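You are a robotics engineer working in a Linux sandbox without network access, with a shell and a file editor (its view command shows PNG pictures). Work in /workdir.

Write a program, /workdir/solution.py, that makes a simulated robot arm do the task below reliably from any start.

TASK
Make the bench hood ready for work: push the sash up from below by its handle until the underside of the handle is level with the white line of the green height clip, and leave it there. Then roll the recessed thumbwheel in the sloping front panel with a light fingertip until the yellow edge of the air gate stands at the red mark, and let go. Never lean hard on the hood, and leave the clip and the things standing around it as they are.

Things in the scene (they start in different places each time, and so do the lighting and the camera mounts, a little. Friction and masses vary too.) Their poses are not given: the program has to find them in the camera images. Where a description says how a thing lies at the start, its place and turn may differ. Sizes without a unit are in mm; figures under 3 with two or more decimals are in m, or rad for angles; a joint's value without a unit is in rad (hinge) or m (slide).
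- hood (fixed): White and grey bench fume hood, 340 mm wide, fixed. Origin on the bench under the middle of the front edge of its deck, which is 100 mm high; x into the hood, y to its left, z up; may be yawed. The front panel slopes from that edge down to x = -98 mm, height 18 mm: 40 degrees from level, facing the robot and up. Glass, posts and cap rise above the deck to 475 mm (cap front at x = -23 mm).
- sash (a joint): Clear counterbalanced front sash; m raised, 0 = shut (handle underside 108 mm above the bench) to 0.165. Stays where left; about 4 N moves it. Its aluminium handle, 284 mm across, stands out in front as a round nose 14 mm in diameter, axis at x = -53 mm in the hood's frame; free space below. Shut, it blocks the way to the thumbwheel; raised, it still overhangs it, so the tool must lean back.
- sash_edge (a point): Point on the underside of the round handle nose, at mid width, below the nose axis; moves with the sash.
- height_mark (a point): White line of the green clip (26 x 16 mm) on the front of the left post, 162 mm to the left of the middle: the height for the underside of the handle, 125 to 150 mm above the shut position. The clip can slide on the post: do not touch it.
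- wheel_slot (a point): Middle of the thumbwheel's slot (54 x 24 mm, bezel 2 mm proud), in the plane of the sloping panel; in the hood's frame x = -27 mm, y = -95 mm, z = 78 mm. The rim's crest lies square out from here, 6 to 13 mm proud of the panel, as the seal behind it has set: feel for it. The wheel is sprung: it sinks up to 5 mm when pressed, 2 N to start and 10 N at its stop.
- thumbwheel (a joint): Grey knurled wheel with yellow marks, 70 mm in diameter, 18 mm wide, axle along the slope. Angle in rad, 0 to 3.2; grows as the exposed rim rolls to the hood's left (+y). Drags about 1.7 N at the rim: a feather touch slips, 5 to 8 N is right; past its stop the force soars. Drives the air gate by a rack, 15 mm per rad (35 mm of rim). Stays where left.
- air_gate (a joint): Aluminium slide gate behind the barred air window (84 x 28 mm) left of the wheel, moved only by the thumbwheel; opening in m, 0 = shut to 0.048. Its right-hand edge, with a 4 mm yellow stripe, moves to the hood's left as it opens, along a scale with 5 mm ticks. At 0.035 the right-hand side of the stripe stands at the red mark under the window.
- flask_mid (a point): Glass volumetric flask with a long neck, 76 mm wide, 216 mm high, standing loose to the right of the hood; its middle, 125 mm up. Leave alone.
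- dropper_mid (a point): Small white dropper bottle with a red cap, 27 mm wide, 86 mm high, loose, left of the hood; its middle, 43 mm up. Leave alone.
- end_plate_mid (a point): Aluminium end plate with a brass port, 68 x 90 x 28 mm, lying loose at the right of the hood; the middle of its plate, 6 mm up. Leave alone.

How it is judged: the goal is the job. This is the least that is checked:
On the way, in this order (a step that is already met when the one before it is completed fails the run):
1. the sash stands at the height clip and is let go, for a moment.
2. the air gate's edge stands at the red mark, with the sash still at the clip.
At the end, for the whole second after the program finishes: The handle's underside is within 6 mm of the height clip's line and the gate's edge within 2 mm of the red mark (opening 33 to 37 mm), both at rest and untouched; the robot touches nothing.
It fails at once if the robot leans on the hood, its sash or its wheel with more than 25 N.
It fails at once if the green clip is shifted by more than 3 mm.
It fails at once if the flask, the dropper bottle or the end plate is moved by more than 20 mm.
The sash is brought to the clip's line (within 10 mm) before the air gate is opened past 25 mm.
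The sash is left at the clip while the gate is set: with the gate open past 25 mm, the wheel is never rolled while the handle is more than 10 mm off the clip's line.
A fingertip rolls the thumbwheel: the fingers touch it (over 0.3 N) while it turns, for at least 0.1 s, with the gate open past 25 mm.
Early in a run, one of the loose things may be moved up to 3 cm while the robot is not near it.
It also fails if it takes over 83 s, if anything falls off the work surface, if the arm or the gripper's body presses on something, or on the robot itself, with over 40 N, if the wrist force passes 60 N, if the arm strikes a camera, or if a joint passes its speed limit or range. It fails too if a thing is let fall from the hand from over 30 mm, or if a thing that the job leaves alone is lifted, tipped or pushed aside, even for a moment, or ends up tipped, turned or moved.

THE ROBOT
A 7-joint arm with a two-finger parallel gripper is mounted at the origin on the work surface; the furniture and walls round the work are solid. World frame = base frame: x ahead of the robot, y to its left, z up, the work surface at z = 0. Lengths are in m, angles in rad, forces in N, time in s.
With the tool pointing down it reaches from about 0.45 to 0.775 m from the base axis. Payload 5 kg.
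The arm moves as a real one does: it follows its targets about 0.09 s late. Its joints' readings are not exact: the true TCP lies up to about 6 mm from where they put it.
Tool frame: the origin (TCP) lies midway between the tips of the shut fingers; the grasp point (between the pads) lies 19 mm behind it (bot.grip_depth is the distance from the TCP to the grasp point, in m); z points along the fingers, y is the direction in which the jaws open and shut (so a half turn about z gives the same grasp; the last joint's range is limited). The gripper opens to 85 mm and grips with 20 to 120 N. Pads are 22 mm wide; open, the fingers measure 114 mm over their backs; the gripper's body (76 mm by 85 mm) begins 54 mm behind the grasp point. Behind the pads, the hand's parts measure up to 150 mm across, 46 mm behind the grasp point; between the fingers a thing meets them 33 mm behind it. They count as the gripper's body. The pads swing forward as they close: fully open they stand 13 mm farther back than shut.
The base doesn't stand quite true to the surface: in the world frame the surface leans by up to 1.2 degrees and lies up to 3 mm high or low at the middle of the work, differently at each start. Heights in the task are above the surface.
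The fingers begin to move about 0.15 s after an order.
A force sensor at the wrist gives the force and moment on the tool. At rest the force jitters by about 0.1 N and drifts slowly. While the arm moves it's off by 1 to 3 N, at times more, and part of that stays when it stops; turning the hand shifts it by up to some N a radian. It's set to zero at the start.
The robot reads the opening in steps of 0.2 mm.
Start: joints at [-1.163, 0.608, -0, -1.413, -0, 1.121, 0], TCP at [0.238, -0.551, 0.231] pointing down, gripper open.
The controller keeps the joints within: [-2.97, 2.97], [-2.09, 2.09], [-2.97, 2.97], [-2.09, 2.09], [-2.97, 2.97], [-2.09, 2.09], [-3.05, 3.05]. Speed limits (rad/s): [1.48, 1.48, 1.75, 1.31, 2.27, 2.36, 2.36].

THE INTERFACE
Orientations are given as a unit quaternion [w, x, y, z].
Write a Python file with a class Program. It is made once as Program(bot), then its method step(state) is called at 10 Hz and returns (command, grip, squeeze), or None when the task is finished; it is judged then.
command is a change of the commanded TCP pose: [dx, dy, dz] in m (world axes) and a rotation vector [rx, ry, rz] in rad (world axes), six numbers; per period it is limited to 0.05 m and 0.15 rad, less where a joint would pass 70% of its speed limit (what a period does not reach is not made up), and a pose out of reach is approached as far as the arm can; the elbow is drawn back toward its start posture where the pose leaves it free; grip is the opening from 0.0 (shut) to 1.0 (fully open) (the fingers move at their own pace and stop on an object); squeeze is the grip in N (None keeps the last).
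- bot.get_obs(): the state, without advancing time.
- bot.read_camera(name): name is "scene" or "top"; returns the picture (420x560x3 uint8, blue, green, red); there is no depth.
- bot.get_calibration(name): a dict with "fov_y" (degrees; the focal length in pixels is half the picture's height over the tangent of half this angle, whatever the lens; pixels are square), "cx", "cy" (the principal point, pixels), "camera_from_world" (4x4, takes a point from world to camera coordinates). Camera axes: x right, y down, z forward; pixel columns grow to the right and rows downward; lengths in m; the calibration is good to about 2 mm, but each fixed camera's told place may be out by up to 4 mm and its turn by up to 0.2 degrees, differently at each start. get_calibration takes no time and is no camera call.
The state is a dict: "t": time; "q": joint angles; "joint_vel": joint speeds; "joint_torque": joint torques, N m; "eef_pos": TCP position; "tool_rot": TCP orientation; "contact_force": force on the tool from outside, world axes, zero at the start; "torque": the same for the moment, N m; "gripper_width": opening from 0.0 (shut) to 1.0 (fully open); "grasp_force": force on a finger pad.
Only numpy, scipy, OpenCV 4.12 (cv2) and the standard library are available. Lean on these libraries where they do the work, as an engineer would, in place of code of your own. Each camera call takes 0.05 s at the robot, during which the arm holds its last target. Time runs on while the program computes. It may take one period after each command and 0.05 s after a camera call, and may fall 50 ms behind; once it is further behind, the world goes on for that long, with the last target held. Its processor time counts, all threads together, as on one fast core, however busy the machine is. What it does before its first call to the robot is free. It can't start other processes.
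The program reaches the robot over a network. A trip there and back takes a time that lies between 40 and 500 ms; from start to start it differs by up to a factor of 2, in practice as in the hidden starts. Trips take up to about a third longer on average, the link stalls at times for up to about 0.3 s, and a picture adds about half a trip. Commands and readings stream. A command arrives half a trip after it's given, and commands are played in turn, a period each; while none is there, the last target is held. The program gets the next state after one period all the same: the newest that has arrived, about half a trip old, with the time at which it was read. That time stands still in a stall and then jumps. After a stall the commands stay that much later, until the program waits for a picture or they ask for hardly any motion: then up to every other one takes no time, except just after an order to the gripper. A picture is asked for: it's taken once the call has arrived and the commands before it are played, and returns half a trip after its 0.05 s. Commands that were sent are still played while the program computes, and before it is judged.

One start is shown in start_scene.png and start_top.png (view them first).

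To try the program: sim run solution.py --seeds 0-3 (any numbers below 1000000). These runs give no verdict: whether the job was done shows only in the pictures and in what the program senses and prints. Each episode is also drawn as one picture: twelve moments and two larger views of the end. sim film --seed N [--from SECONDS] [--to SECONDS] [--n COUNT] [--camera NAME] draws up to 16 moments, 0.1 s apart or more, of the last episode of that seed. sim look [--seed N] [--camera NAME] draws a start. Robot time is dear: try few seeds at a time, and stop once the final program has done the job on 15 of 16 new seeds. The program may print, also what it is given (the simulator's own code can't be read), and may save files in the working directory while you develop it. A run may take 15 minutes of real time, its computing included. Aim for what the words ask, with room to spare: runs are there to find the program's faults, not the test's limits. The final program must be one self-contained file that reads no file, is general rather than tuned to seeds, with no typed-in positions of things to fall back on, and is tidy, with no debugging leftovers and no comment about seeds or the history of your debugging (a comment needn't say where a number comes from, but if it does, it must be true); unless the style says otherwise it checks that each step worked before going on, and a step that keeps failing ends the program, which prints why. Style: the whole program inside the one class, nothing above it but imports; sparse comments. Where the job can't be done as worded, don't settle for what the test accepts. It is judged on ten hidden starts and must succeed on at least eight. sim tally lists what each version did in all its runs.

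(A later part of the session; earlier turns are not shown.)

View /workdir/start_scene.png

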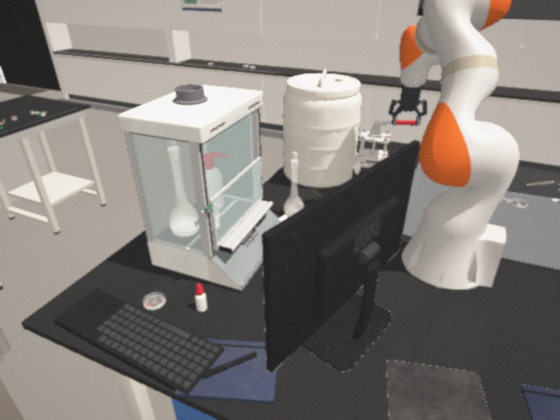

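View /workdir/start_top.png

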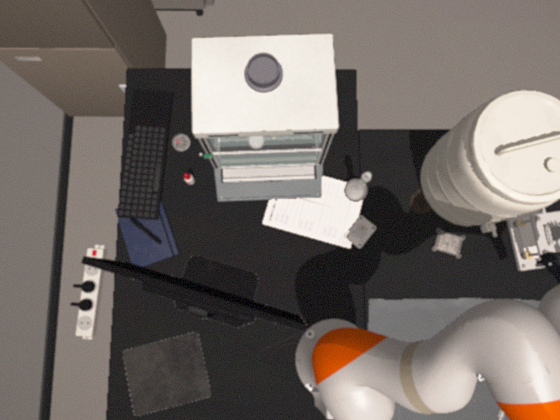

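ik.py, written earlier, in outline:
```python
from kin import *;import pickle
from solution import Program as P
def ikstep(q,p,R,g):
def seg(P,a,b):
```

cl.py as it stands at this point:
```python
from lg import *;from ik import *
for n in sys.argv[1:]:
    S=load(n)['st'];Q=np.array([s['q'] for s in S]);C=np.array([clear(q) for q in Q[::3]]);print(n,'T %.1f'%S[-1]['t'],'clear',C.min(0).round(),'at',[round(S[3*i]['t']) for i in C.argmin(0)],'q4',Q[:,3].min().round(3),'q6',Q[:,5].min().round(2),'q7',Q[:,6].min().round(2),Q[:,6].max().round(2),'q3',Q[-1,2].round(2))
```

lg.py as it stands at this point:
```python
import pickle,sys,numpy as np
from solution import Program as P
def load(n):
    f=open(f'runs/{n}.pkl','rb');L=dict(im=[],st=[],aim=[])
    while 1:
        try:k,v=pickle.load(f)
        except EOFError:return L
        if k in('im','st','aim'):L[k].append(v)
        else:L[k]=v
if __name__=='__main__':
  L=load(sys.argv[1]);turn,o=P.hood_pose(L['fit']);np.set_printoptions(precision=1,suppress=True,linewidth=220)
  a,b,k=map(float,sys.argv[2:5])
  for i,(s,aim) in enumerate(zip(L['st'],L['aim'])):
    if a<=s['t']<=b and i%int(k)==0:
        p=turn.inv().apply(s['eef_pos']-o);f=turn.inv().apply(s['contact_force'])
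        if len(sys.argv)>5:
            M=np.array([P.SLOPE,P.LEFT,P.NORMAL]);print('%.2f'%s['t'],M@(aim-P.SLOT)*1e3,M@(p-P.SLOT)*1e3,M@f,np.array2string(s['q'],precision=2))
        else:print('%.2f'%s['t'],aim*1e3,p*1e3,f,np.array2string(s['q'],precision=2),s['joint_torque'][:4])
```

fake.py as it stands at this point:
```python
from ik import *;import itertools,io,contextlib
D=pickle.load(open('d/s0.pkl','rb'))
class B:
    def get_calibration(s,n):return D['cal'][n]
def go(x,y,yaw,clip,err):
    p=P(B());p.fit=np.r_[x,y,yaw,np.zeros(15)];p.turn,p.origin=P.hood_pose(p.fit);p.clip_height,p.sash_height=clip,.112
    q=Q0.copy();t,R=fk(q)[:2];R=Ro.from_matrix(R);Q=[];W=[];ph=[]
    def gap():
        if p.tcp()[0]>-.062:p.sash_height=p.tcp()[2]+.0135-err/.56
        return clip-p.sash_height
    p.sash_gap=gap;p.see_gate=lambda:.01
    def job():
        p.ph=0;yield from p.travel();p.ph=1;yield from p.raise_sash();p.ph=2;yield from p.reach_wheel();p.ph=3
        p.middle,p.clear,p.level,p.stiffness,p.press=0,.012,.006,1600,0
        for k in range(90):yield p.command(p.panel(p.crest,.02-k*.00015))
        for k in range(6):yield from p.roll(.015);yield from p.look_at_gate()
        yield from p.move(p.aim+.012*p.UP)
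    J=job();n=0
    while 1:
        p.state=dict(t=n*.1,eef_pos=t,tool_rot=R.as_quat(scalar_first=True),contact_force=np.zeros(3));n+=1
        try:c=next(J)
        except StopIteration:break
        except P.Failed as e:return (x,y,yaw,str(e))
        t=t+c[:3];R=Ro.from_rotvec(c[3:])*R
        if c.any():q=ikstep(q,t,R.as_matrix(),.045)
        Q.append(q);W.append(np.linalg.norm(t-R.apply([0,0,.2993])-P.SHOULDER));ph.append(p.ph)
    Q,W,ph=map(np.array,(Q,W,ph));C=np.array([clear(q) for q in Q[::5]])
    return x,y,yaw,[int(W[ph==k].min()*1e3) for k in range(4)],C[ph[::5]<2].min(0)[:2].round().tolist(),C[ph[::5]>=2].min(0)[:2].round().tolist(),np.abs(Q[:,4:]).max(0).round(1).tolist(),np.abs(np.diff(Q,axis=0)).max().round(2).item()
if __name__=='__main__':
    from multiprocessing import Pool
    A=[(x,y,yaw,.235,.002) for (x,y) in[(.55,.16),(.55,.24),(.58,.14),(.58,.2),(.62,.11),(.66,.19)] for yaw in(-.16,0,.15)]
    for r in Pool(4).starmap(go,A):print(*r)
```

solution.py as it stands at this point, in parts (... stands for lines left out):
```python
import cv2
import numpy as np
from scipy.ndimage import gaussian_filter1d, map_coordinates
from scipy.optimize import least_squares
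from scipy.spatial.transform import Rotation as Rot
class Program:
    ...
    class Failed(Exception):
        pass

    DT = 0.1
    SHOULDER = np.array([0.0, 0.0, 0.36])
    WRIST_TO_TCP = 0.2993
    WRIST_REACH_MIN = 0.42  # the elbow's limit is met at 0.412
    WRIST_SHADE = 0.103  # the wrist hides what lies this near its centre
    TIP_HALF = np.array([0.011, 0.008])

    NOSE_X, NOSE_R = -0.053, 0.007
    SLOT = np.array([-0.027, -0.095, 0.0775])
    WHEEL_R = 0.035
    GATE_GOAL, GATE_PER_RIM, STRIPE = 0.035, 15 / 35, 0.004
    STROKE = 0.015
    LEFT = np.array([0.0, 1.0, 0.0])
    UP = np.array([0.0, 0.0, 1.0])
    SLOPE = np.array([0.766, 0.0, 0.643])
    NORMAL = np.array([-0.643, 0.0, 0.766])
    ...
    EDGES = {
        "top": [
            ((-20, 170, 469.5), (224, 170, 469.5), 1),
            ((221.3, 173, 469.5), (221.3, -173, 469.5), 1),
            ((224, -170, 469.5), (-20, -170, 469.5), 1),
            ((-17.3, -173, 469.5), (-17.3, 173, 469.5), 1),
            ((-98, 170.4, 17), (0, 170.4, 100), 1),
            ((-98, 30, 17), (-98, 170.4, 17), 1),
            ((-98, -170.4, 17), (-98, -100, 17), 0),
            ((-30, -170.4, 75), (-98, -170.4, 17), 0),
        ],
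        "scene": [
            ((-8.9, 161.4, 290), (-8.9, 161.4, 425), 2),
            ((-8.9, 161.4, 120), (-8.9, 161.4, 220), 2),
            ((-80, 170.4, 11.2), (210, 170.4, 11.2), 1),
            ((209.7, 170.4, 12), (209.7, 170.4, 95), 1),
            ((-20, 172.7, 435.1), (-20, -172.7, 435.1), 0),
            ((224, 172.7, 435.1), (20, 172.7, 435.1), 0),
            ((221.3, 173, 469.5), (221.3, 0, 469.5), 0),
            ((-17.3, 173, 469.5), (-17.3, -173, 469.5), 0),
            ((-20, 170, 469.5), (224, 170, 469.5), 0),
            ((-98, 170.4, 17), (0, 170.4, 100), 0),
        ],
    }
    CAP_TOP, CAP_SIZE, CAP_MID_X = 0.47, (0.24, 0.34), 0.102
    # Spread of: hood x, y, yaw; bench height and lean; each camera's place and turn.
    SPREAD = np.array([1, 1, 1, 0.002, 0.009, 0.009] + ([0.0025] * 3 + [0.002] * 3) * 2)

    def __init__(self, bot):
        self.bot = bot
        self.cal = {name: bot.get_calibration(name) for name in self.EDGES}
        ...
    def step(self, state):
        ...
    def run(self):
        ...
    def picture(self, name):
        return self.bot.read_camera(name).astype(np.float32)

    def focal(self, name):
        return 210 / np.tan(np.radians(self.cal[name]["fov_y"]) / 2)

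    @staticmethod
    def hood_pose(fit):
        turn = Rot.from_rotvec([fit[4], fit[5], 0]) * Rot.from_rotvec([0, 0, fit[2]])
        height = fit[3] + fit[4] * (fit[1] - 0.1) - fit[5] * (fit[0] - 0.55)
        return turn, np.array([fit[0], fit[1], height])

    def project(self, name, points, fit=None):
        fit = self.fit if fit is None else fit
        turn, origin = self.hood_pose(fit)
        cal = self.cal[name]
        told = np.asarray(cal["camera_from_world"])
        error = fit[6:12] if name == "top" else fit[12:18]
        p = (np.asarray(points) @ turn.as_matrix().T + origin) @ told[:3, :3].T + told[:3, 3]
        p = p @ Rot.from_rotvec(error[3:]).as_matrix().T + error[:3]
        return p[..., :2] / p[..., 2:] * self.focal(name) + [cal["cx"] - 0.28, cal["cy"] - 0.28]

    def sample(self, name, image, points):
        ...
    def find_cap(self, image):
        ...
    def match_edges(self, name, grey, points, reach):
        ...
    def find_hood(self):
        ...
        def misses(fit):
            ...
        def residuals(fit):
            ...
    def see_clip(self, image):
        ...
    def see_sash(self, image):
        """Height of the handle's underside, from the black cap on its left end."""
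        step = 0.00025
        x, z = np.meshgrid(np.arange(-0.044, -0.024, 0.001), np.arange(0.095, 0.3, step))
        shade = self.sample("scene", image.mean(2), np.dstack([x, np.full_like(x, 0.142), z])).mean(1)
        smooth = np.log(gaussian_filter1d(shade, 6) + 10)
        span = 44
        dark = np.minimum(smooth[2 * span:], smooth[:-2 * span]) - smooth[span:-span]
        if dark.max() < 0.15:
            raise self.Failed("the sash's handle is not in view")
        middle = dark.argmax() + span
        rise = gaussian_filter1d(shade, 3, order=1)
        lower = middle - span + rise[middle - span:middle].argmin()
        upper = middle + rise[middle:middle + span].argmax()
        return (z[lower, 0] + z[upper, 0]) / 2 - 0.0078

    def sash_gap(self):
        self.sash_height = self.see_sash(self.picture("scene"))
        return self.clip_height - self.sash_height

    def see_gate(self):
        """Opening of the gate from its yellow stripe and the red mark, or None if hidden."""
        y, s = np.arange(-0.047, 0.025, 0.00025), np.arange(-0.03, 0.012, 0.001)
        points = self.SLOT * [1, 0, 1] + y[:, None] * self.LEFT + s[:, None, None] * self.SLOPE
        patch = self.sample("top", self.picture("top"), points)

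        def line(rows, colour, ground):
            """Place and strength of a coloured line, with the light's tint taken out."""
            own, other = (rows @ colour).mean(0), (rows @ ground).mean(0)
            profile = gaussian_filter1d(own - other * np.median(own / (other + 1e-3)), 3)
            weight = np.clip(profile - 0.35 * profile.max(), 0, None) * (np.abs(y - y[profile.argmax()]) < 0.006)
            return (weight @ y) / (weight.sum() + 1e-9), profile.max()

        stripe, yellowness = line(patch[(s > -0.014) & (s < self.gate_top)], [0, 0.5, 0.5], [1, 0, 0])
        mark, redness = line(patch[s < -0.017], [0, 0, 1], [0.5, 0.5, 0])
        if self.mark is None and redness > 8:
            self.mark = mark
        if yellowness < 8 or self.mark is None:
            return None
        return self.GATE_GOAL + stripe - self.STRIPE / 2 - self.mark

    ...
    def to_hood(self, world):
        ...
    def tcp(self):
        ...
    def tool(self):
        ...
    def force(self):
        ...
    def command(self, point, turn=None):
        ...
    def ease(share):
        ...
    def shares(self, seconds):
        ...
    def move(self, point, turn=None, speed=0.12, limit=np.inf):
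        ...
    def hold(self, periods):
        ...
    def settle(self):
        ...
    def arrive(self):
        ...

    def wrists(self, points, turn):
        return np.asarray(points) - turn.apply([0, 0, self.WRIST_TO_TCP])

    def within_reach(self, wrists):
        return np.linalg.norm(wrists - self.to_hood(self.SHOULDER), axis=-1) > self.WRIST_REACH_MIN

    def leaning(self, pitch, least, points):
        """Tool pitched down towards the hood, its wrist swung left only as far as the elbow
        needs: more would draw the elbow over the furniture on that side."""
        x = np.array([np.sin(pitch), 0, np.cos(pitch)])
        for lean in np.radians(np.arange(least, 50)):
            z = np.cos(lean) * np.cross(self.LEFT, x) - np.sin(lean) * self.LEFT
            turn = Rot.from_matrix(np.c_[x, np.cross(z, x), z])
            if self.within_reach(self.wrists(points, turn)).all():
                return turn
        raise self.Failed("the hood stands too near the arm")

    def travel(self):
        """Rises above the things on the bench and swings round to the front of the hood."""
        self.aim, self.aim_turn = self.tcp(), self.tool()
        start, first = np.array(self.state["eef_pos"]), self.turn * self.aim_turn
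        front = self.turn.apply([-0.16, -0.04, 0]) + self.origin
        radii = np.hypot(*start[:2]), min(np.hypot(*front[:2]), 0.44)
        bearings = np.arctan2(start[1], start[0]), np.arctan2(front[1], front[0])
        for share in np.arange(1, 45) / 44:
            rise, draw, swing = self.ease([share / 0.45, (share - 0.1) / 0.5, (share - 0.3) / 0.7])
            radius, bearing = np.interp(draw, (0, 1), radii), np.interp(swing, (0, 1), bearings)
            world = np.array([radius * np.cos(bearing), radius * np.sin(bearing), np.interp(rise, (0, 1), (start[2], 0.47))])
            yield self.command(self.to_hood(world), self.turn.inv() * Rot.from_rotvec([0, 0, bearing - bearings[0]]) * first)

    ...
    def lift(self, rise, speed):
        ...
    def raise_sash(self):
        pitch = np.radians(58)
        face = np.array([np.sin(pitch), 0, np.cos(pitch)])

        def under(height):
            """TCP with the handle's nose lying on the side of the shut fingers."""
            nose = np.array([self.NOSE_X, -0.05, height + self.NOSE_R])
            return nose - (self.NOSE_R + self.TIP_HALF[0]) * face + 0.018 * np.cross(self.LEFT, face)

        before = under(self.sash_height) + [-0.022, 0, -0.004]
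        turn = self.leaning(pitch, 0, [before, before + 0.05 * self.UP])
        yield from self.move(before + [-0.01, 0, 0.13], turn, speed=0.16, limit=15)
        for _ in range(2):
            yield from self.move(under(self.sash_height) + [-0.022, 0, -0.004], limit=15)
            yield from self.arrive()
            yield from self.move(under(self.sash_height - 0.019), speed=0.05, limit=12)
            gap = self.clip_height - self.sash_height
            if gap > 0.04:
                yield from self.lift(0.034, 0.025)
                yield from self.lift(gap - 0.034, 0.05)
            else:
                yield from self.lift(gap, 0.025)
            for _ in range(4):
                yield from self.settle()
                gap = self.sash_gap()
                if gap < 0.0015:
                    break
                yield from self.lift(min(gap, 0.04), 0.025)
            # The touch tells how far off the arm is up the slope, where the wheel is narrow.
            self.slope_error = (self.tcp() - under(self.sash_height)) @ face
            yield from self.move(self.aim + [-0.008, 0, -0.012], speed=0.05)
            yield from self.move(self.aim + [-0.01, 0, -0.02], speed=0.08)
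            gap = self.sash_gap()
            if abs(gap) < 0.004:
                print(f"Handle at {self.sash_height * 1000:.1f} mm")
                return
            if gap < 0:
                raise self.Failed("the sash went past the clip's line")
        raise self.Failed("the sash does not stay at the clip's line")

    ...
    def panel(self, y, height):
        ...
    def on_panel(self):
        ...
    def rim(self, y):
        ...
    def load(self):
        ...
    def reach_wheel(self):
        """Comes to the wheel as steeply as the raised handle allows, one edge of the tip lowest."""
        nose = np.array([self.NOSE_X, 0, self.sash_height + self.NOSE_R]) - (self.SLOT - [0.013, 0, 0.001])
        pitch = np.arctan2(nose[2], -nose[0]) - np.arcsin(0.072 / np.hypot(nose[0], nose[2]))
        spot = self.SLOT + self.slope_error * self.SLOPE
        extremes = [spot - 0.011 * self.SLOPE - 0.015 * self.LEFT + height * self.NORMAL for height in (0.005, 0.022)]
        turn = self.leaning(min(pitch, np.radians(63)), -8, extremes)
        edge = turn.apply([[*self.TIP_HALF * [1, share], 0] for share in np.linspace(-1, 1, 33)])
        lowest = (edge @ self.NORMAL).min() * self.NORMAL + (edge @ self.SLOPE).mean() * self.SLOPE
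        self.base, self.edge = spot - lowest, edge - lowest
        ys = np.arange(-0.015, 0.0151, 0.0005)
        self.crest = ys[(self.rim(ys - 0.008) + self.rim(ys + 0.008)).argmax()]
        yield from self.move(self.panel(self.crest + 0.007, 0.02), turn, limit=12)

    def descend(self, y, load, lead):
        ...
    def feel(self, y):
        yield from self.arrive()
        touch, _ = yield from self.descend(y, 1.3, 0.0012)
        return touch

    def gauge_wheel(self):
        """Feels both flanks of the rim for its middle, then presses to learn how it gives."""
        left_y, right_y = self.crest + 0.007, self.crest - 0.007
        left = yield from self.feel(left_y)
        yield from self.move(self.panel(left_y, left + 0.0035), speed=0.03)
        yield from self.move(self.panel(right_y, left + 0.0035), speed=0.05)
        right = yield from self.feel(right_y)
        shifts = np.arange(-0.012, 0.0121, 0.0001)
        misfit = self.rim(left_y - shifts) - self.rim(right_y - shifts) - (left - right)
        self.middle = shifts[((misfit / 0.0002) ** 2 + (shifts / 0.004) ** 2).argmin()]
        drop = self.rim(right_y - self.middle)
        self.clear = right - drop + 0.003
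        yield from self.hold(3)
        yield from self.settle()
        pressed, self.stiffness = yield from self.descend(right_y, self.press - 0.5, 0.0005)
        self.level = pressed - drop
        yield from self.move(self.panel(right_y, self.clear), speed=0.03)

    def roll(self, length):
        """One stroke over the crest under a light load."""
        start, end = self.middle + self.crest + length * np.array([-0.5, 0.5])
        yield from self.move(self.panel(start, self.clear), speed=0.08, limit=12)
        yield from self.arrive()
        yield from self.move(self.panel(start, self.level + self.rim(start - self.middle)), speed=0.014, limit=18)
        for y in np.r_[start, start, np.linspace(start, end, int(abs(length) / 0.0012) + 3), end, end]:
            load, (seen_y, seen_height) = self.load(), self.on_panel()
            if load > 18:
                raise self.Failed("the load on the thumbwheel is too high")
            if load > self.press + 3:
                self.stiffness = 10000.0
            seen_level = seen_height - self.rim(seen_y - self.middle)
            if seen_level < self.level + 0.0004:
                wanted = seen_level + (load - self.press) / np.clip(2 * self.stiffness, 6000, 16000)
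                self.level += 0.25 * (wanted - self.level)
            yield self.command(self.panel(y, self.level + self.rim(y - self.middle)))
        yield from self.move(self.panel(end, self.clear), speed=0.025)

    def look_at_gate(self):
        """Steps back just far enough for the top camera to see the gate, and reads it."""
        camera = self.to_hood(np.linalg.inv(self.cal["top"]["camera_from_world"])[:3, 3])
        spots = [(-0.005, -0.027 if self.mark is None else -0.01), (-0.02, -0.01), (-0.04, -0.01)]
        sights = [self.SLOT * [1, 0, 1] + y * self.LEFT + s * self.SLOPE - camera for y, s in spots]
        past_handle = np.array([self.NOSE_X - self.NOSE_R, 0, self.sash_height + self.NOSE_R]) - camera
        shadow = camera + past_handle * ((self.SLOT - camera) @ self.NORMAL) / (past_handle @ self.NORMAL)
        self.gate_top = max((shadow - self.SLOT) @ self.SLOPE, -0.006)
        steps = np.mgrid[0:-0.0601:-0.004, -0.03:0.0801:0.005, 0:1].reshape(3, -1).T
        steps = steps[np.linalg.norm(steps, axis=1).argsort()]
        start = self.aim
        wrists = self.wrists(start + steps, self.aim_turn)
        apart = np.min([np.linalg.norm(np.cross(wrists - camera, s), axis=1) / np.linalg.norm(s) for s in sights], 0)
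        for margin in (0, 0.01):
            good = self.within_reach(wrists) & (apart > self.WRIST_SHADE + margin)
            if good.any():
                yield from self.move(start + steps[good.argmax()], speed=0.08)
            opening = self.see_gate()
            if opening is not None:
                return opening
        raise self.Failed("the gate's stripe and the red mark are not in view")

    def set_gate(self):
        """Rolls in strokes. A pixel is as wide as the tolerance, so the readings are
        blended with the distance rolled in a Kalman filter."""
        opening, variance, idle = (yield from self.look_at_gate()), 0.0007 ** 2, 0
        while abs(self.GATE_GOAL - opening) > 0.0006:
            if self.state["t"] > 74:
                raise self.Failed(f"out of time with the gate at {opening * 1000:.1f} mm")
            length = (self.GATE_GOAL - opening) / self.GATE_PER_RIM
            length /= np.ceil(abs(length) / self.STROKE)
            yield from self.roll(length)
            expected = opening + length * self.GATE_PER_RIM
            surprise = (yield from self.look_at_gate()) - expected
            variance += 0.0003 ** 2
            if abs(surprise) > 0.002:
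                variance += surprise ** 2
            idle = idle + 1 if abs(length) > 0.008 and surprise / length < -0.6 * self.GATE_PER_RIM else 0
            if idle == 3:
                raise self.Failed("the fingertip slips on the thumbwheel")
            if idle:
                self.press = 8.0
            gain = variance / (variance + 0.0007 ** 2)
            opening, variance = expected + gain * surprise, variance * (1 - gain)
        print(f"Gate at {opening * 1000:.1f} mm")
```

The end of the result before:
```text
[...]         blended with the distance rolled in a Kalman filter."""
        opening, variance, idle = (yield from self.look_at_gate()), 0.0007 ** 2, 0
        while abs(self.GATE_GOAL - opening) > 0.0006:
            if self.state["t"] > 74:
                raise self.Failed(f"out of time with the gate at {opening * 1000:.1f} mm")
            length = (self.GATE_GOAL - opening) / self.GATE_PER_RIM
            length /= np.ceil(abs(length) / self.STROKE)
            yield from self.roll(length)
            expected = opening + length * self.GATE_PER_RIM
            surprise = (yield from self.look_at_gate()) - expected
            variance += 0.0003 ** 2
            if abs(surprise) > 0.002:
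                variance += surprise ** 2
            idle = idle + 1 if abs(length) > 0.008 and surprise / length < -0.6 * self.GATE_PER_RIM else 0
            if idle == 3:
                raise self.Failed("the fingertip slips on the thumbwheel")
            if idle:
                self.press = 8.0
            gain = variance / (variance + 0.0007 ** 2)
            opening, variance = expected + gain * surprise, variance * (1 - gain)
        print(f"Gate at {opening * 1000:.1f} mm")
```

```bash
cd /workdir; python3 - <<'E'
s=open('solution.py').read()
def rep(a,b):
    global s
    assert s.count(a)==1,a
    s=s.replace(a,b)
rep('''        yield from self.arrive()
        touch, _ = yield from self.descend(y, 1.3, 0.0012)
        return touch
''','''        """Height of the first touch, confirmed at rest, where the force reads true."""
        for _ in range(6):
            yield from self.arrive()
            touch, _ = yield from self.descend(y, 1.3, 0.0012)
            yield self.command(self.panel(y, touch - 0.0003))
            yield from self.hold(3)
            yield from self.settle()
            if self.load() > 1.1:
                return touch
            yield from self.move(self.panel(y, touch + 0.001))
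        raise self.Failed("no touch on the thumbwheel could be confirmed")
''')
rep('''        self.clear = right - drop + 0.003
        yield from self.hold(3)
        yield from self.settle()
''','''        self.clear = right - drop + 0.003
''')
rep('''A pixel is as wide as the tolerance, so the readings are
        blended with''','''A pixel spans about 3 mm of the gate, so the readings are
        blended with''')
rep('''[cal["cx"] - 0.28, cal["cy"] - 0.28]''','''[cal["cx"], cal["cy"]] + self.PIXEL_SHIFT''')
rep('''    CAP_TOP, CAP_SIZE,''','''    PIXEL_SHIFT = -0.28  # fitted together with the edges
    END_CAP_RISE = 0.0078  # from the handle's underside to the middle of its end cap
    CAP_TOP, CAP_SIZE,''')
rep("/ 2 - 0.0078","/ 2 - self.END_CAP_RISE")
rep('''    def hood_pose(fit):
''','''    def hood_pose(fit):
        """The hood stands on a bench that leans about the middle of the work."""
''')
rep('''        step = 0.00025
        x, z = np.meshgrid(np.arange(-0.044, -0.024, 0.001), np.arange(0.095, 0.3, step))''','''        x, z = np.meshgrid(np.arange(-0.044, -0.024, 0.001), np.arange(0.095, 0.3, 0.00025))''')
rep("self.gate_top = max((shadow - self.SLOT) @ self.SLOPE, -0.006)","top = max((shadow - self.SLOT) @ self.SLOPE, -0.006)")
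rep("self.see_gate()","self.see_gate(top)")
rep('''def see_gate(self):
        """Opening of the gate from its yellow stripe and the red mark, or None if hidden."""''','''def see_gate(self, top):
        """Opening of the gate from its yellow stripe and the red mark, or None if hidden.
        The handle hides the panel from `top` up the slope."""''')
rep("(s < self.gate_top)","(s < top)")
rep('''            world = np.array([radius * np.cos(bearing), radius * np.sin(bearing), np.interp(rise, (0, 1), (start[2], 0.47))])
            yield self.command(self.to_hood(world), self.turn.inv() * Rot.from_rotvec([0, 0, bearing - bearings[0]]) * first)
''','''            height = np.interp(rise, (0, 1), (start[2], self.TRAVEL_HEIGHT))
            world = np.array([radius * np.cos(bearing), radius * np.sin(bearing), height])
            turn = Rot.from_rotvec([0, 0, bearing - bearings[0]]) * first
            yield self.command(self.to_hood(world), self.turn.inv() * turn)
''')
rep("    TIP_HALF =","    TRAVEL_HEIGHT = 0.47\n    TIP_HALF =")
open('solution.py','w').write(s)
E
sim run solution.py --seeds 100-103
```

```text
seed 100: ran (45.67 s, 0.32 s of it while the program computed)
  peaks (forces smoothed over 0.04 s; joint_speed as a share of its limit): {'wrist_N': 9.04, 'joint_speed': 0.44}
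  printed:
    Hood x, y, yaw [ 0.657  0.155 -0.137]; clip at 243.4 mm
    Handle at 243.5 mm
    Gate at 34.8 mm
    Done
seed 101: ran (51.79 s, 0.17 s of it while the program computed)
  peaks (forces smoothed over 0.04 s; joint_speed as a share of its limit): {'wrist_N': 9.42, 'joint_speed': 0.7}
  printed:
    Hood x, y, yaw [0.64  0.129 0.025]; clip at 240.5 mm
    Handle at 241.0 mm
    Gate at 34.9 mm
    Done
seed 102: ran (46.8 s, 0.22 s of it while the program computed)
  peaks (forces smoothed over 0.04 s; joint_speed as a share of its limit): {'wrist_N': 7.5, 'joint_speed': 0.53}
  printed:
    Hood x, y, yaw [ 0.526  0.187 -0.061]; clip at 235.2 mm
    Handle at 235.3 mm
    Gate at 34.9 mm
    Done
seed 103: ran (43.08 s, 0.31 s of it while the program computed)
  peaks (forces smoothed over 0.04 s; joint_speed as a share of its limit): {'wrist_N': 9.15, 'joint_speed': 0.7}
  printed:
    Hood x, y, yaw [0.636 0.109 0.106]; clip at 233.8 mm
    Handle at 234.0 mm
    Gate at 34.9 mm
    Done
seed 100 drawn, picture: /workdir/pics/film_32_100.png
seed 101 drawn, picture: /workdir/pics/film_32_101.png
seed 102 drawn, picture: /workdir/pics/film_32_102.png
seed 103 drawn, picture: /workdir/pics/film_32_103.png
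4 run
```

View /workdir/pics/film_32_102.png

```bash
cd /workdir; sim tally | tail -8; sed -i 's/p.see_gate=lambda:.01/p.see_gate=lambda top:setattr(p,"mark",0.) or .01/; s/for (x,y) in\[.*\] for yaw in(-.16,0,.15)/for (x,y) in[(.526,.187),(.52,.23),(.55,.16),(.55,.24)] for yaw in(-.15,-.06,.05,.15)/' fake.py; OMP_NUM_THREADS=1 python3 fake.py | grep -v Handle
```

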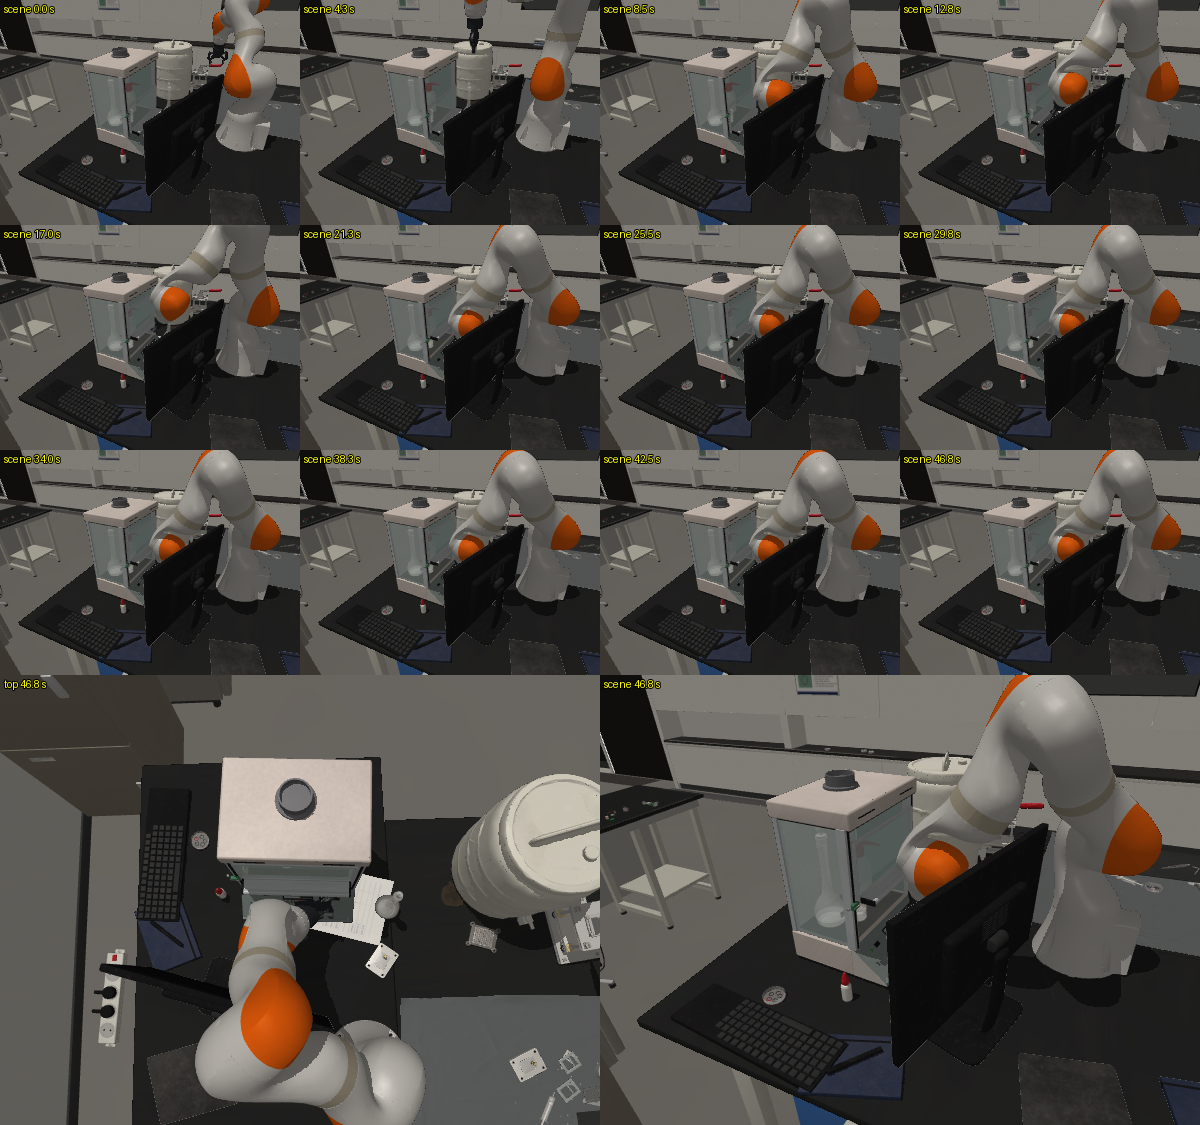

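```text
version 4, dev.py: 1 runs, on seeds 0; peak wrist force 21 N, highest fall 0 mm, largest shift of a thing to be left alone 0 mm
version 5, dev.py: 1 runs, on seeds 3; peak wrist force 7 N, highest fall 0 mm, largest shift of a thing to be left alone 0 mm
version 6, dev.py: 3 runs, on seeds 0-2; peak wrist force 14 N, highest fall 0 mm, largest shift of a thing to be left alone 0 mm
version 7, dev.py: 1 runs, on seeds 1; peak wrist force 13 N, highest fall 0 mm, largest shift of a thing to be left alone 0 mm
version 8, dev.py: 3 runs, on seeds 0,7-8; peak wrist force 21 N, highest fall 0 mm, largest shift of a thing to be left alone 0 mm
version 9, dev.py: 1 runs, on seeds 8; peak wrist force 21 N, highest fall 0 mm, largest shift of a thing to be left alone 0 mm
version 10, dev.py: 4 runs, on seeds 4,6,9,11; peak wrist force 10 N, highest fall 0 mm, largest shift of a thing to be left alone 0 mm
version 11, solution.py as it stands: 4 runs, on seeds 100-103; peak wrist force 9 N, highest fall 0 mm, largest shift of a thing to be left alone 0 mm
0.526 0.187 -0.15 [572, 421, 427, 425] [95.0, 94.0] [99.0, 88.0] [1.1, 1.5, 2.0] 0.12
0.526 0.187 -0.06 [569, 418, 425, 425] [93.0, 93.0] [97.0, 81.0] [1.2, 1.5, 2.0] 0.13
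0.526 0.187 0.05 [567, 417, 424, 425] [88.0, 91.0] [95.0, 68.0] [1.2, 1.5, 1.9] 0.14
0.526 0.187 0.15 [567, 418, 422, 422] [82.0, 87.0] [93.0, 53.0] [1.3, 1.5, 1.9] 0.13
0.52 0.23 -0.15 [583, 420, 427, 424] [100.0, 77.0] [106.0, 76.0] [1.1, 1.6, 2.0] 0.12
0.52 0.23 -0.06 [579, 419, 426, 425] [98.0, 76.0] [104.0, 70.0] [1.2, 1.6, 2.0] 0.13
0.52 0.23 0.05 [576, 420, 424, 423] [94.0, 75.0] [103.0, 60.0] [1.2, 1.6, 1.9] 0.13
0.52 0.23 0.15 [574, 418, 424, 424] [89.0, 73.0] [101.0, 48.0] [1.3, 1.6, 1.9] 0.14
0.55 0.16 -0.15 [580, 418, 425, 424] [96.0, 119.0] [95.0, 103.0] [1.2, 1.6, 2.0] 0.13
0.55 0.16 -0.06 [578, 419, 425, 424] [92.0, 118.0] [93.0, 94.0] [1.2, 1.6, 1.9] 0.13
0.55 0.16 0.05 [577, 418, 422, 421] [87.0, 115.0] [90.0, 80.0] [1.3, 1.6, 1.9] 0.14
0.55 0.16 0.15 [578, 418, 421, 421] [81.0, 111.0] [87.0, 67.0] [1.4, 1.6, 1.9] 0.13
0.55 0.24 -0.15 [601, 419, 428, 426] [102.0, 95.0] [104.0, 91.0] [1.2, 1.6, 2.0] 0.12
0.55 0.24 -0.06 [601, 418, 426, 422] [100.0, 97.0] [103.0, 86.0] [1.2, 1.6, 2.0] 0.13
0.55 0.24 0.05 [598, 418, 423, 422] [97.0, 99.0] [101.0, 82.0] [1.3, 1.6, 1.9] 0.13
0.55 0.24 0.15 [597, 417, 423, 420] [94.0, 98.0] [99.0, 83.0] [1.4, 1.6, 1.9] 0.14
```

```bash
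cd /workdir; sim run solution.py --seeds 104-109 | grep -v drawn
```

```text
seed 104: ran (47.13 s, 0.24 s of it while the program computed)
  peaks (forces smoothed over 0.04 s; joint_speed as a share of its limit): {'wrist_N': 8.19, 'joint_speed': 0.52}
  printed:
    Hood x, y, yaw [ 0.598  0.217 -0.116]; clip at 236.8 mm
    Handle at 236.5 mm
    Gate at 34.9 mm
    Done
seed 105: ran (48.2 s, 0.18 s of it while the program computed)
  peaks (forces smoothed over 0.04 s; joint_speed as a share of its limit): {'wrist_N': 9.47, 'joint_speed': 0.7}
  printed:
    Hood x, y, yaw [0.609 0.134 0.   ]; clip at 245.0 mm
    Handle at 245.5 mm
    Gate at 34.8 mm
    Done
seed 106: ran (58.42 s, 0.38 s of it while the program computed)
  peaks (forces smoothed over 0.04 s; joint_speed as a share of its limit): {'wrist_N': 8.45, 'joint_speed': 0.59}
  printed:
    Hood x, y, yaw [ 0.612  0.112 -0.009]; clip at 240.7 mm
    Handle at 240.8 mm
    Gate at 34.8 mm
    Done
seed 107: stopped at 10.20 s: the arm or the gripper's body pressed on something with over 40 N (arm upper on monitor_1_c0) (10.2 s, 0.16 s of it while the program computed)
  peaks (forces smoothed over 0.04 s; joint_speed as a share of its limit): {'wrist_N': 4.42, 'joint_speed': 0.54}
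  printed:
    Hood x, y, yaw [0.539 0.107 0.07 ]; clip at 239.5 mm
seed 108: ran (51.69 s, 0.25 s of it while the program computed)
  peaks (forces smoothed over 0.04 s; joint_speed as a share of its limit): {'wrist_N': 9.67, 'joint_speed': 0.58}
  printed:
    Hood x, y, yaw [ 0.57   0.097 -0.046]; clip at 237.2 mm
    Handle at 237.8 mm
    Gate at 34.9 mm
    Done
seed 109: ran (53.69 s, 0.17 s of it while the program computed)
  peaks (forces smoothed over 0.04 s; joint_speed as a share of its limit): {'wrist_N': 7.94, 'joint_speed': 0.52}
  printed:
    Hood x, y, yaw [ 0.541  0.222 -0.05 ]; clip at 235.1 mm
    Handle at 235.3 mm
    Gate at 34.8 mm
    Done
6 run
```

```bash
cd /workdir; cp solution.py v11.py; python3 - <<'E'
s=open('solution.py').read()
def rep(a,b):
    global s
    assert s.count(a)==1,a
    s=s.replace(a,b)
a=s.index("    def leaning");b=s.index("    def travel")
s=s[:a]+'''    def stance(self, pitch, points, options):
        """The first (lean, shift to the left) that lets the elbow unfold enough at all points,
        with the tool pitched down towards the hood and its wrist leaning left. Returns
        the tool's turn and the shift. Lean draws the elbow over the furniture on the left."""
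        x = np.array([np.sin(pitch), 0, np.cos(pitch)])
        for degrees, shift in options:
            lean = np.radians(degrees)
            z = np.cos(lean) * np.cross(self.LEFT, x) - np.sin(lean) * self.LEFT
            turn = Rot.from_matrix(np.c_[x, np.cross(z, x), z])
            if self.within_reach(self.wrists(points, turn) + shift * self.LEFT).all():
                return turn, shift
        raise self.Failed("the hood stands too near the arm")

'''+s[b:]
rep("pitch = np.radians(58)","pitch, y = np.radians(self.SP), -0.05")
rep("[self.NOSE_X, -0.05, height","[self.NOSE_X, y, height")
rep("        turn = self.leaning(pitch, 0, [before, before + 0.05 * self.UP])\n        yield from self.move(before + [-0.01, 0, 0.13], turn","""        options = [(lean, 0) for lean in range(self.B0)] + [(self.B0, shift) for shift in np.arange(0, self.SH, 0.005)]
        options += [(lean, self.SH) for lean in range(self.B0, 50)]
        turn, shift = self.stance(pitch, [before, before + 0.05 * self.UP], options)
        y += shift
        yield from self.move(before + [-0.01, shift, 0.13], turn""")
rep("turn = self.leaning(min(pitch, np.radians(63)), -8, extremes)","turn, _ = self.stance(min(pitch, np.radians(self.WP)), extremes, [(lean, 0) for lean in range(-8, 50)])")
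rep("np.arcsin(0.072 /","np.arcsin(self.HC /")
rep("    DT = 0.1\n","    DT = 0.1\n    SP, B0, SH, WP, HC = 58, 50, 0, 63, 0.072\n")
open('solution.py','w').write(s)
s=open('fake.py').read()
s=s.replace("def go(x,y,yaw,clip,err):\n    p=P(B());","def go(x,y,yaw,clip,err,par={}):\n    p=P(B());vars(p).update(par);")
s=s.replace("range(6):yield from p.roll","range(5):yield from p.roll")
a=s.index("    return x,y,yaw,[int");s=s[:a]+'''    sv=[min(np.linalg.svd(fk(q)[2])[1][-1] for q in Q[ph==k][::2])*1e3 for k in(1,2,3)]
    return np.r_[x*1e3,y*1e3,yaw*100,C[ph[::5]<2].min(0)[:2],C[ph[::5]>=2].min(0)[:2],sv,Q[ph==1][-1,2]*100,Q[-1,2]*100,W.min()*1e3,np.abs(Q[:,4:]).max()*100,np.abs(np.diff(Q,axis=0)).max()*100].round().astype(int)
def quiet(*a):
    with contextlib.redirect_stdout(io.StringIO()):return go(*a)
H=[(.539,.107,.07),(.526,.187,-.061),(.57,.097,-.046),(.541,.222,-.05),(.525,.1,-.13),(.525,.1,.13),(.525,.17,.13),(.525,.23,.13),(.56,.1,.13),(.58,.14,.1),(.6,.2,0),(.62,.11,.1)]
def table(par,H=H,clip=.24):
    from multiprocessing import Pool
    print(par,'| x y yaw | sash: upper fore | wheel: upper fore | sv x3 | q3 q3 | reach | q567 | dq')
    for r in Pool(4).starmap(quiet,[(*h,clip,.004,par) for h in H]):print(r)
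if __name__=='__main__':
    import sys
    for a in sys.argv[1:]:table(eval('dict(%s)'%a))
'''
open('fake.py','w').write(s)
E
OMP_NUM_THREADS=1 python3 fake.py "" "B0=12,SH=.13" "B0=12,SH=.13,SP=61,HC=.066,WP=66" "B0=5,SH=.13,SP=61"
```

```text
{} | x y yaw | sash: upper fore | wheel: upper fore | sv x3 | q3 q3 | reach | q567 | dq
[539 107   7  73 119  80  95 193 157 144 -29 -69 418 195  13]
[526 187  -6  93  93  98  88 181 170 166 -21 -62 419 196  13]
[570  97  -5  87 148  81 113 175 126 120 -25 -82 419 191  13]
[541 222  -5  98  95 102  88 150 145 140 -20 -69 418 196  13]
[525 100 -13  83 125  84 112 187 187 181 -24 -56 418 197  13]
(0.525, 0.1, 0.13, 'the hood stands too near the arm')
[525 170  13  80  90  91  68 187 157 147 -26 -71 418 194  13]
[525 230  13  91  78 102  64 175 138 132 -22 -77 418 193  14]
[560 100  13  73 132  81 134 193 125 110 -29 -45 418 193  13]
[580 140  10  87 141  83 111 157  81  73 -24 -81 418 189  13]
[600 200   0  99 145 103 176  86  84  89 -22 -34 419 192  14]
[620 110  10  97 178 135 201 115  62  93 -22  41 418 188  15]
{'B0': 12, 'SH': 0.13} | x y yaw | sash: upper fore | wheel: upper fore | sv x3 | q3 q3 | reach | q567 | dq
[539 107   7  94  88  80  89 169 155 145 -19 -72 418 196  17]
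[526 187  -6 101  80  98  88 135 170 166 -17 -62 419 203  15]
[570  97  -5 101 127  81 111 112 125 121 -18 -83 418 197  16]
[541 222  -5 101  90 102  88 126 145 141 -19 -69 419 199  14]
[525 100 -13 100 100  85 111 147 187 182 -15 -56 419 204  17]
[525 100  13  87  69  75  74 164 167 156 -20 -59 418 197  17]
[525 170  13  99  59  91  65 156 156 150 -17 -73 419 197  17]
[525 230  13 104  56 103  64 122 138 133 -17 -78 421 199  16]
[560 100  13  92  97  77 112 163 119 106 -20 -73 418 192  16]
[580 140  10 101 113  83 107  97  87  84 -19 -81 418 195  15]
[600 200   0  99 145 103 176  86  84  89 -22 -34 419 192  14]
[620 110  10 100 157 138 196  65  80 109 -19  41 418 194  14]
{'B0': 12, 'SH': 0.13, 'SP': 61, 'HC': 0.066, 'WP': 66} | x y yaw | sash: upper fore | wheel: upper fore | sv x3 | q3 q3 | reach | q567 | dq
[539 107   7  99  98  82  94 158 151 147 -16 -76 418 186  16]
[526 187  -6 104  92  99  95 137 169 165 -16 -60 420 191  15]
[570  97  -5 104 139  83 122 112 125 122 -18 -78 418 182  14]
[541 222  -5 103 102 103  93 129 142 138 -18 -67 420 186  13]
[525 100 -13 103 110  87 119 146 184 180 -14 -56 423 192  17]
[525 100  13  92  79  78  89 166 163 153 -18 -63 418 188  17]
[525 170  13 102  70  93  75 149 154 150 -16 -74 420 187  16]
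[525 230  13 106  71 103  74 122 140 136 -16 -74 420 185  14]
[560 100  13  98 108  79  95 152 112 107 -18 -89 418 182  15]
[580 140  10 103 128  90 126  94 102 104 -19 -72 418 177  13]
[600 200   0 101 155 127 198  74 109 116 -23  12 419 169  12]
[620 110  10  99 172 139 220  54 112 152 -25  37 418 166  14]
{'B0': 5, 'SH': 0.13, 'SP': 61} | x y yaw | sash: upper fore | wheel: upper fore | sv x3 | q3 q3 | reach | q567 | dq
[539 107   7  99  98  80  87 158 154 145 -16 -73 418 186  16]
[526 187  -6 107  88  98  86 110 167 168 -16 -63 421 194  15]
[570  97  -5 104 136  81 112 101 129 125 -18 -83 420 182  14]
[541 222  -5 106  97 102  85 102 150 147 -18 -69 421 188  13]
[525 100 -13 103 110  84 110 146 187 182 -14 -56 423 192  17]
[525 100  13  92  79  75  88 166 167 156 -18 -59 418 188  17]
[525 170  13 102  70  92  63 149 155 151 -16 -74 419 187  16]
[525 230  13 108  66 103  61  98 147 143 -16 -77 421 187  14]
[560 100  13  98 108  77  89 152 118 106 -18 -86 418 182  15]
[580 140  10 104 124  84 106  84 107 110 -19 -81 419 176  13]
[600 200   0 101 150 103 186  69 118 125 -25 -34 420 163  12]
[620 110  10 100 163 141 210  74 118 153 -25  41 418 156  12]
```

```bash
cd /workdir; python3 - <<'E'
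s=open('fake.py').read()
s=s.replace("    sv=[min(","""    if par.get('V'):
        I=np.where(ph>=2)[0][::24];A=np.array([np.r_[clear(Q[i])[:2],Q[i,2]*100,W[i]*1e3] for i in I]).round().astype(int);return A.T
    sv=[min(""")
open('fake.py','w').write(s)
E
cat > t.py <<'E'
from fake import *
if __name__=='__main__':
    table(dict(B0=12,SH=.13,SP=60,HC=.068,WP=65,V=1),[(.539,.107,.07),(.525,.17,.13),(.56,.1,.13),(.57,.097,-.046)])
E
OMP_NUM_THREADS=1 python3 t.py
cat > t2.py <<'E'
# equilibrium of the other wrist branch at the wheel
from ik import *
for x,y,yaw,lean in[(.539,.107,.07,36),(.525,.17,.13,34),(.57,.097,-.046,23),(.55,.168,-.148,21)]:
    turn,o=P.hood_pose(np.r_[x,y,yaw,np.zeros(15)]);a=np.radians(61);l=np.radians(lean);X=np.array([np.sin(a),0,np.cos(a)]);z=np.cos(l)*np.cross(P.LEFT,X)-np.sin(l)*P.LEFT
    R=turn.as_matrix()@np.c_[X,np.cross(z,X),z];p=turn.apply([-.04,-.1,.082])+o
    q=np.array([.5,.7,.1,-2,1.9,-.8,-1.1]);q=ikstep(ikstep(q,p,R,0),p,R,0)
    for _ in range(150):q=ikstep(q,p,R,.15)
    print(q,clear(q).round(),fk(q)[3][3])
E
python3 t2.py
```

```text
{'B0': 12, 'SH': 0.13, 'SP': 60, 'HC': 0.068, 'WP': 65, 'V': 1} | x y yaw | sash: upper fore | wheel: upper fore | sv x3 | q3 q3 | reach | q567 | dq
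[[139  88  87  85  83  81  85  83  82  84  85  84]
 [110 133 130 127 123 121 116 110 108 105  98  96]
 [-17 -44 -47 -51 -54 -58 -61 -62 -67 -70 -70 -73]
 [431 423 426 428 431 431 427 435 431 427 435 433]]
[[143  96  95  94  93  92  96  95  95  97  98  97]
 [ 86 109 105 101  98  96  91  84  84  82  75  75]
 [-16 -43 -47 -51 -55 -59 -62 -63 -67 -70 -70 -73]
 [432 423 426 428 431 430 427 435 431 426 435 432]]
[[138  89  87  85  82  79  87  80  79  84  81  79  85]
 [120 151 149 145 140 133 112 113 110 100 100 101  94]
 [-19 -49 -51 -55 -60 -68 -72 -79 -83 -85 -86 -87 -88]
 [431 420 423 426 428 429 424 430 429 427 430 429 427]]
[[141  96  92  89  86  83  92  83  87  84  82  86  83]
 [161 165 159 153 148 146 123 141 135 135 139 133 137]
 [-18 -50 -58 -64 -68 -72 -74 -75 -77 -76 -77 -78 -78]
 [433 422 424 427 429 429 425 430 423 433 428 429 430]]
[ 0.59  0.75 -0.19 -2.07  1.77 -0.65 -1.32] [ 91. 157. 209.] [0.24 0.16 0.67]
[ 0.66  0.73 -0.13 -2.06  1.8  -0.68 -1.33] [ 93. 134. 178.] [0.22 0.17 0.67]
[ 0.39  0.67 -0.11 -2.07  1.71 -0.49 -1.35] [108. 192. 243.] [0.24 0.1  0.69]
[ 0.44  0.67  0.06 -2.04  1.89 -0.67 -1.3 ] [106. 167. 202.] [0.24 0.11 0.69]
```

```bash
cd /workdir; python3 - <<'E'
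s=open('solution.py').read()
def rep(a,b):
    global s
    assert s.count(a)==1,a
    s=s.replace(a,b)
rep("    SP, B0, SH, WP, HC = 58, 50, 0, 63, 0.072\n","")
rep("np.radians(self.SP)","np.radians(60)");rep("np.radians(self.WP)","np.radians(63)");rep("self.HC /","0.072 /")
rep("""        options = [(lean, 0) for lean in range(self.B0)] + [(self.B0, shift) for shift in np.arange(0, self.SH, 0.005)]
        options += [(lean, self.SH) for lean in range(self.B0, 50)]
""","""        # A little lean keeps the wrist from lining up; beyond that, pushing farther left is better.
        options = [(lean, 0) for lean in range(12)] + [(12, shift) for shift in np.arange(0, 0.13, 0.005)]
        options += [(lean, 0.13) for lean in range(12, 50)]
""")
rep("steps[good.argmax()], speed=0.08)","steps[good.argmax()], speed=0.12)")
rep("self.panel(start, self.clear), speed=0.08","self.panel(start, self.clear), speed=0.1")
open('solution.py','w').write(s)
E
OMP_NUM_THREADS=1 python3 fake.py ""; cat solution.py wrap.txt | sed 's/def see_gate(s):/def see_gate(s,top):/; s/_P.see_gate(s)/_P.see_gate(s,top)/' > dev.py; sim run dev.py --seeds 107-107 | tee o.txt; n=$(awk '/ log /{print $2}' o.txt); python3 cl.py $n; python3 lg.py $n 8 19 5
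```

```text
{} | x y yaw | sash: upper fore | wheel: upper fore | sv x3 | q3 q3 | reach | q567 | dq
[539 107   7  98  94  80  89 161 154 145 -17 -73 418 190  17]
[526 187  -6 103  88  98  88 137 170 167 -17 -62 421 194  14]
[570  97  -5 103 135  81 111 111 126 122 -18 -83 418 187  15]
[541 222  -5 103  98 102  87 128 146 142 -19 -69 421 190  13]
[525 100 -13 103 107  84 111 144 187 182 -15 -56 420 197  17]
[525 100  13  90  76  75  83 165 167 156 -19 -59 418 191  17]
[525 170  13 102  67  92  64 147 155 150 -16 -74 418 191  16]
[525 230  13 105  66 103  62 121 144 140 -17 -77 420 190  15]
[560 100  13  96 105  77  96 156 118 106 -19 -82 418 186  16]
[580 140  10 102 122  83 109  96  94  93 -19 -81 419 183  14]
[600 200   0 100 152 103 183  79 100 105 -23 -34 421 178  13]
[620 110  10  99 166 139 207  54  96 126 -23  41 418 177  14]
seed 107: ran (32.83 s, 0.16 s of it while the program computed)
  peaks (forces smoothed over 0.04 s; joint_speed as a share of its limit): {'wrist_N': 6.4, 'joint_speed': 0.64}
  printed:
    log 178911
    Hood x, y, yaw [0.539 0.107 0.07 ]; clip at 239.5 mm
    Handle at 239.7 mm
      wheel 29.9 slope 2.5 middle 1.2 top 12.9 level 9.3 k 2033 crest -6.0
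      see 30.0 open None mark None at [-10. -13.  12.]
      see 30.5 open None mark None at [-10.  -3.  12.]
    Stopped: the gate's stripe and the red mark are not in view
seed 107 drawn, picture: /workdir/pics/film_39_107.png
1 run
178911 T 31.4 clear [ 81.  90. 102.] at [30, 9, 8] q4 -2.073 q6 0.54 q7 -0.02 1.88 q3 -0.48
8.04 [-81.6  80.   89.1] [-85.   80.  135.1] [ 0.1  0.2 -0.1] [ 0.62  0.56  0.17 -2.07 -1.17  0.81  1.76] [ -3.7 -45.3   3.   14.6]
8.55 [-81.6  80.   89.1] [-81.7  80.   89.3] [ 0.7  0.5 -0.3] [ 0.68  0.67  0.1  -2.06 -1.25  0.75  1.88] [ -0.2 -51.7   0.4  11.9]
9.04 [-68.1  80.   79.9] [-81.3  80.   88.9] [0.6 0.8 0.1] [ 0.69  0.67  0.09 -2.06 -1.25  0.74  1.88] [ -0.6 -47.7  -0.2  12.4]
9.54 [-59.6  80.   75.6] [-63.5  80.   76.7] [0.6 0.5 0.1] [ 0.7   0.71  0.04 -2.01 -1.24  0.71  1.87] [  0.8 -52.4  -0.5  11.3]
10.04 [-59.6  80.   89.3] [-59.6  80.   77.8] [0.9 0.8 0.2] [ 0.72  0.71  0.   -2.   -1.22  0.69  1.84] [ -0.  -52.1  -1.3  12.1]
10.54 [-59.6  80.  104.9] [-59.6  80.   93.4] [ 0.1  0.4 -0. ] [ 0.72  0.67  0.   -2.01 -1.18  0.7   1.8 ] [  3.6 -50.4  -3.1  12.8]
11.03 [-59.6  80.  110.4] [-59.7  80.  106.5] [-1.   0.5 -3.7] [ 0.75  0.64 -0.02 -2.01 -1.14  0.7   1.75] [ -3.3 -50.6  -0.5  15.1]
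11.54 [-59.6  80.  134. ] [-59.8  80.  113.8] [-0.9  0.1 -3.8] [ 0.76  0.63 -0.04 -2.01 -1.11  0.7   1.72] [ -0.2 -52.8  -2.3  15.8]
12.05 [-59.6  80.  170.2] [-59.8  79.8 142.4] [-1.7 -1.2 -4.7] [ 0.77  0.56 -0.05 -2.01 -1.04  0.73  1.63] [  2.5 -50.5  -3.   18. ]
12.54 [-59.6  80.  197.8] [-59.8  79.7 177.8] [-1.3 -2.1 -4. ] [ 0.77  0.49 -0.05 -2.   -0.97  0.77  1.52] [  3.2 -47.2  -2.6  20.1]
13.04 [-59.6  80.  203. ] [-59.8  79.7 200.6] [-2.  -2.3 -3.6] [ 0.78  0.44 -0.06 -1.99 -0.92  0.8   1.46] [ -0.7 -44.9  -0.2  21. ]
13.54 [-59.6  80.  203. ] [-59.8  79.7 202.8] [-1.5 -1.9 -3.9] [ 0.78  0.44 -0.06 -1.99 -0.92  0.81  1.45] [  0.9 -45.7  -1.1  21.1]
14.36 [-59.6  80.  210.2] [-59.8  79.8 203.5] [-2.1 -1.2 -4.3] [ 0.78  0.44 -0.06 -1.99 -0.92  0.81  1.45] [  3.  -47.2  -2.8  21.6]
14.85 [-59.6  80.  225.7] [-59.8  79.7 216.8] [-1.5 -1.3 -4.5] [ 0.79  0.41 -0.08 -1.98 -0.89  0.83  1.41] [  0.4 -45.1  -1.   22.1]
15.34 [-59.6  80.  227.7] [-59.8  79.7 227.4] [-1.5 -2.1 -4.4] [ 0.8   0.39 -0.09 -1.97 -0.87  0.84  1.38] [  3.6 -43.4  -2.5  22.4]
15.85 [-60.8  80.  225.9] [-59.8  79.7 227.5] [-1.6 -1.6 -4.5] [ 0.82  0.39 -0.11 -1.97 -0.86  0.83  1.37] [  0.9 -44.2  -1.6  22.5]
16.60 [-72.6  80.  205.7] [-66.3  80.  217.6] [ 0.8  0.8 -0.2] [ 0.84  0.4  -0.13 -2.   -0.87  0.82  1.4 ] [ -1.1 -43.4  -2.4  20.5]
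17.32 [-75.8  68.3 188.8] [-77.5  79.8 195.6] [0.4 0.8 0.4] [ 0.88  0.43 -0.15 -2.03 -0.9   0.77  1.47] [  1.3 -40.5  -4.   17.1]
17.82 [-66.5   8.1 153.2] [-72.7  48.9 177.2] [ 0.7  0.6 -0.1] [ 0.88  0.48 -0.2  -2.05 -0.94  0.75  1.51] [ -2.4 -39.6  -3.5  15.8]
18.32 [-55.6 -62.9 111.3] [-61.7 -21.6 135.5] [0.8 1.8 0.1] [ 0.86  0.62 -0.3  -2.07 -1.05  0.69  1.61] [  1.  -44.3  -6.1  13.1]
18.82 [-50.8 -94.   92.9] [-52.7 -81.8 100.1] [ 1.6  0.4 -1. ] [ 0.83  0.76 -0.39 -2.06 -1.14  0.63  1.7 ] [  1. -52.  -7.  10.]
```

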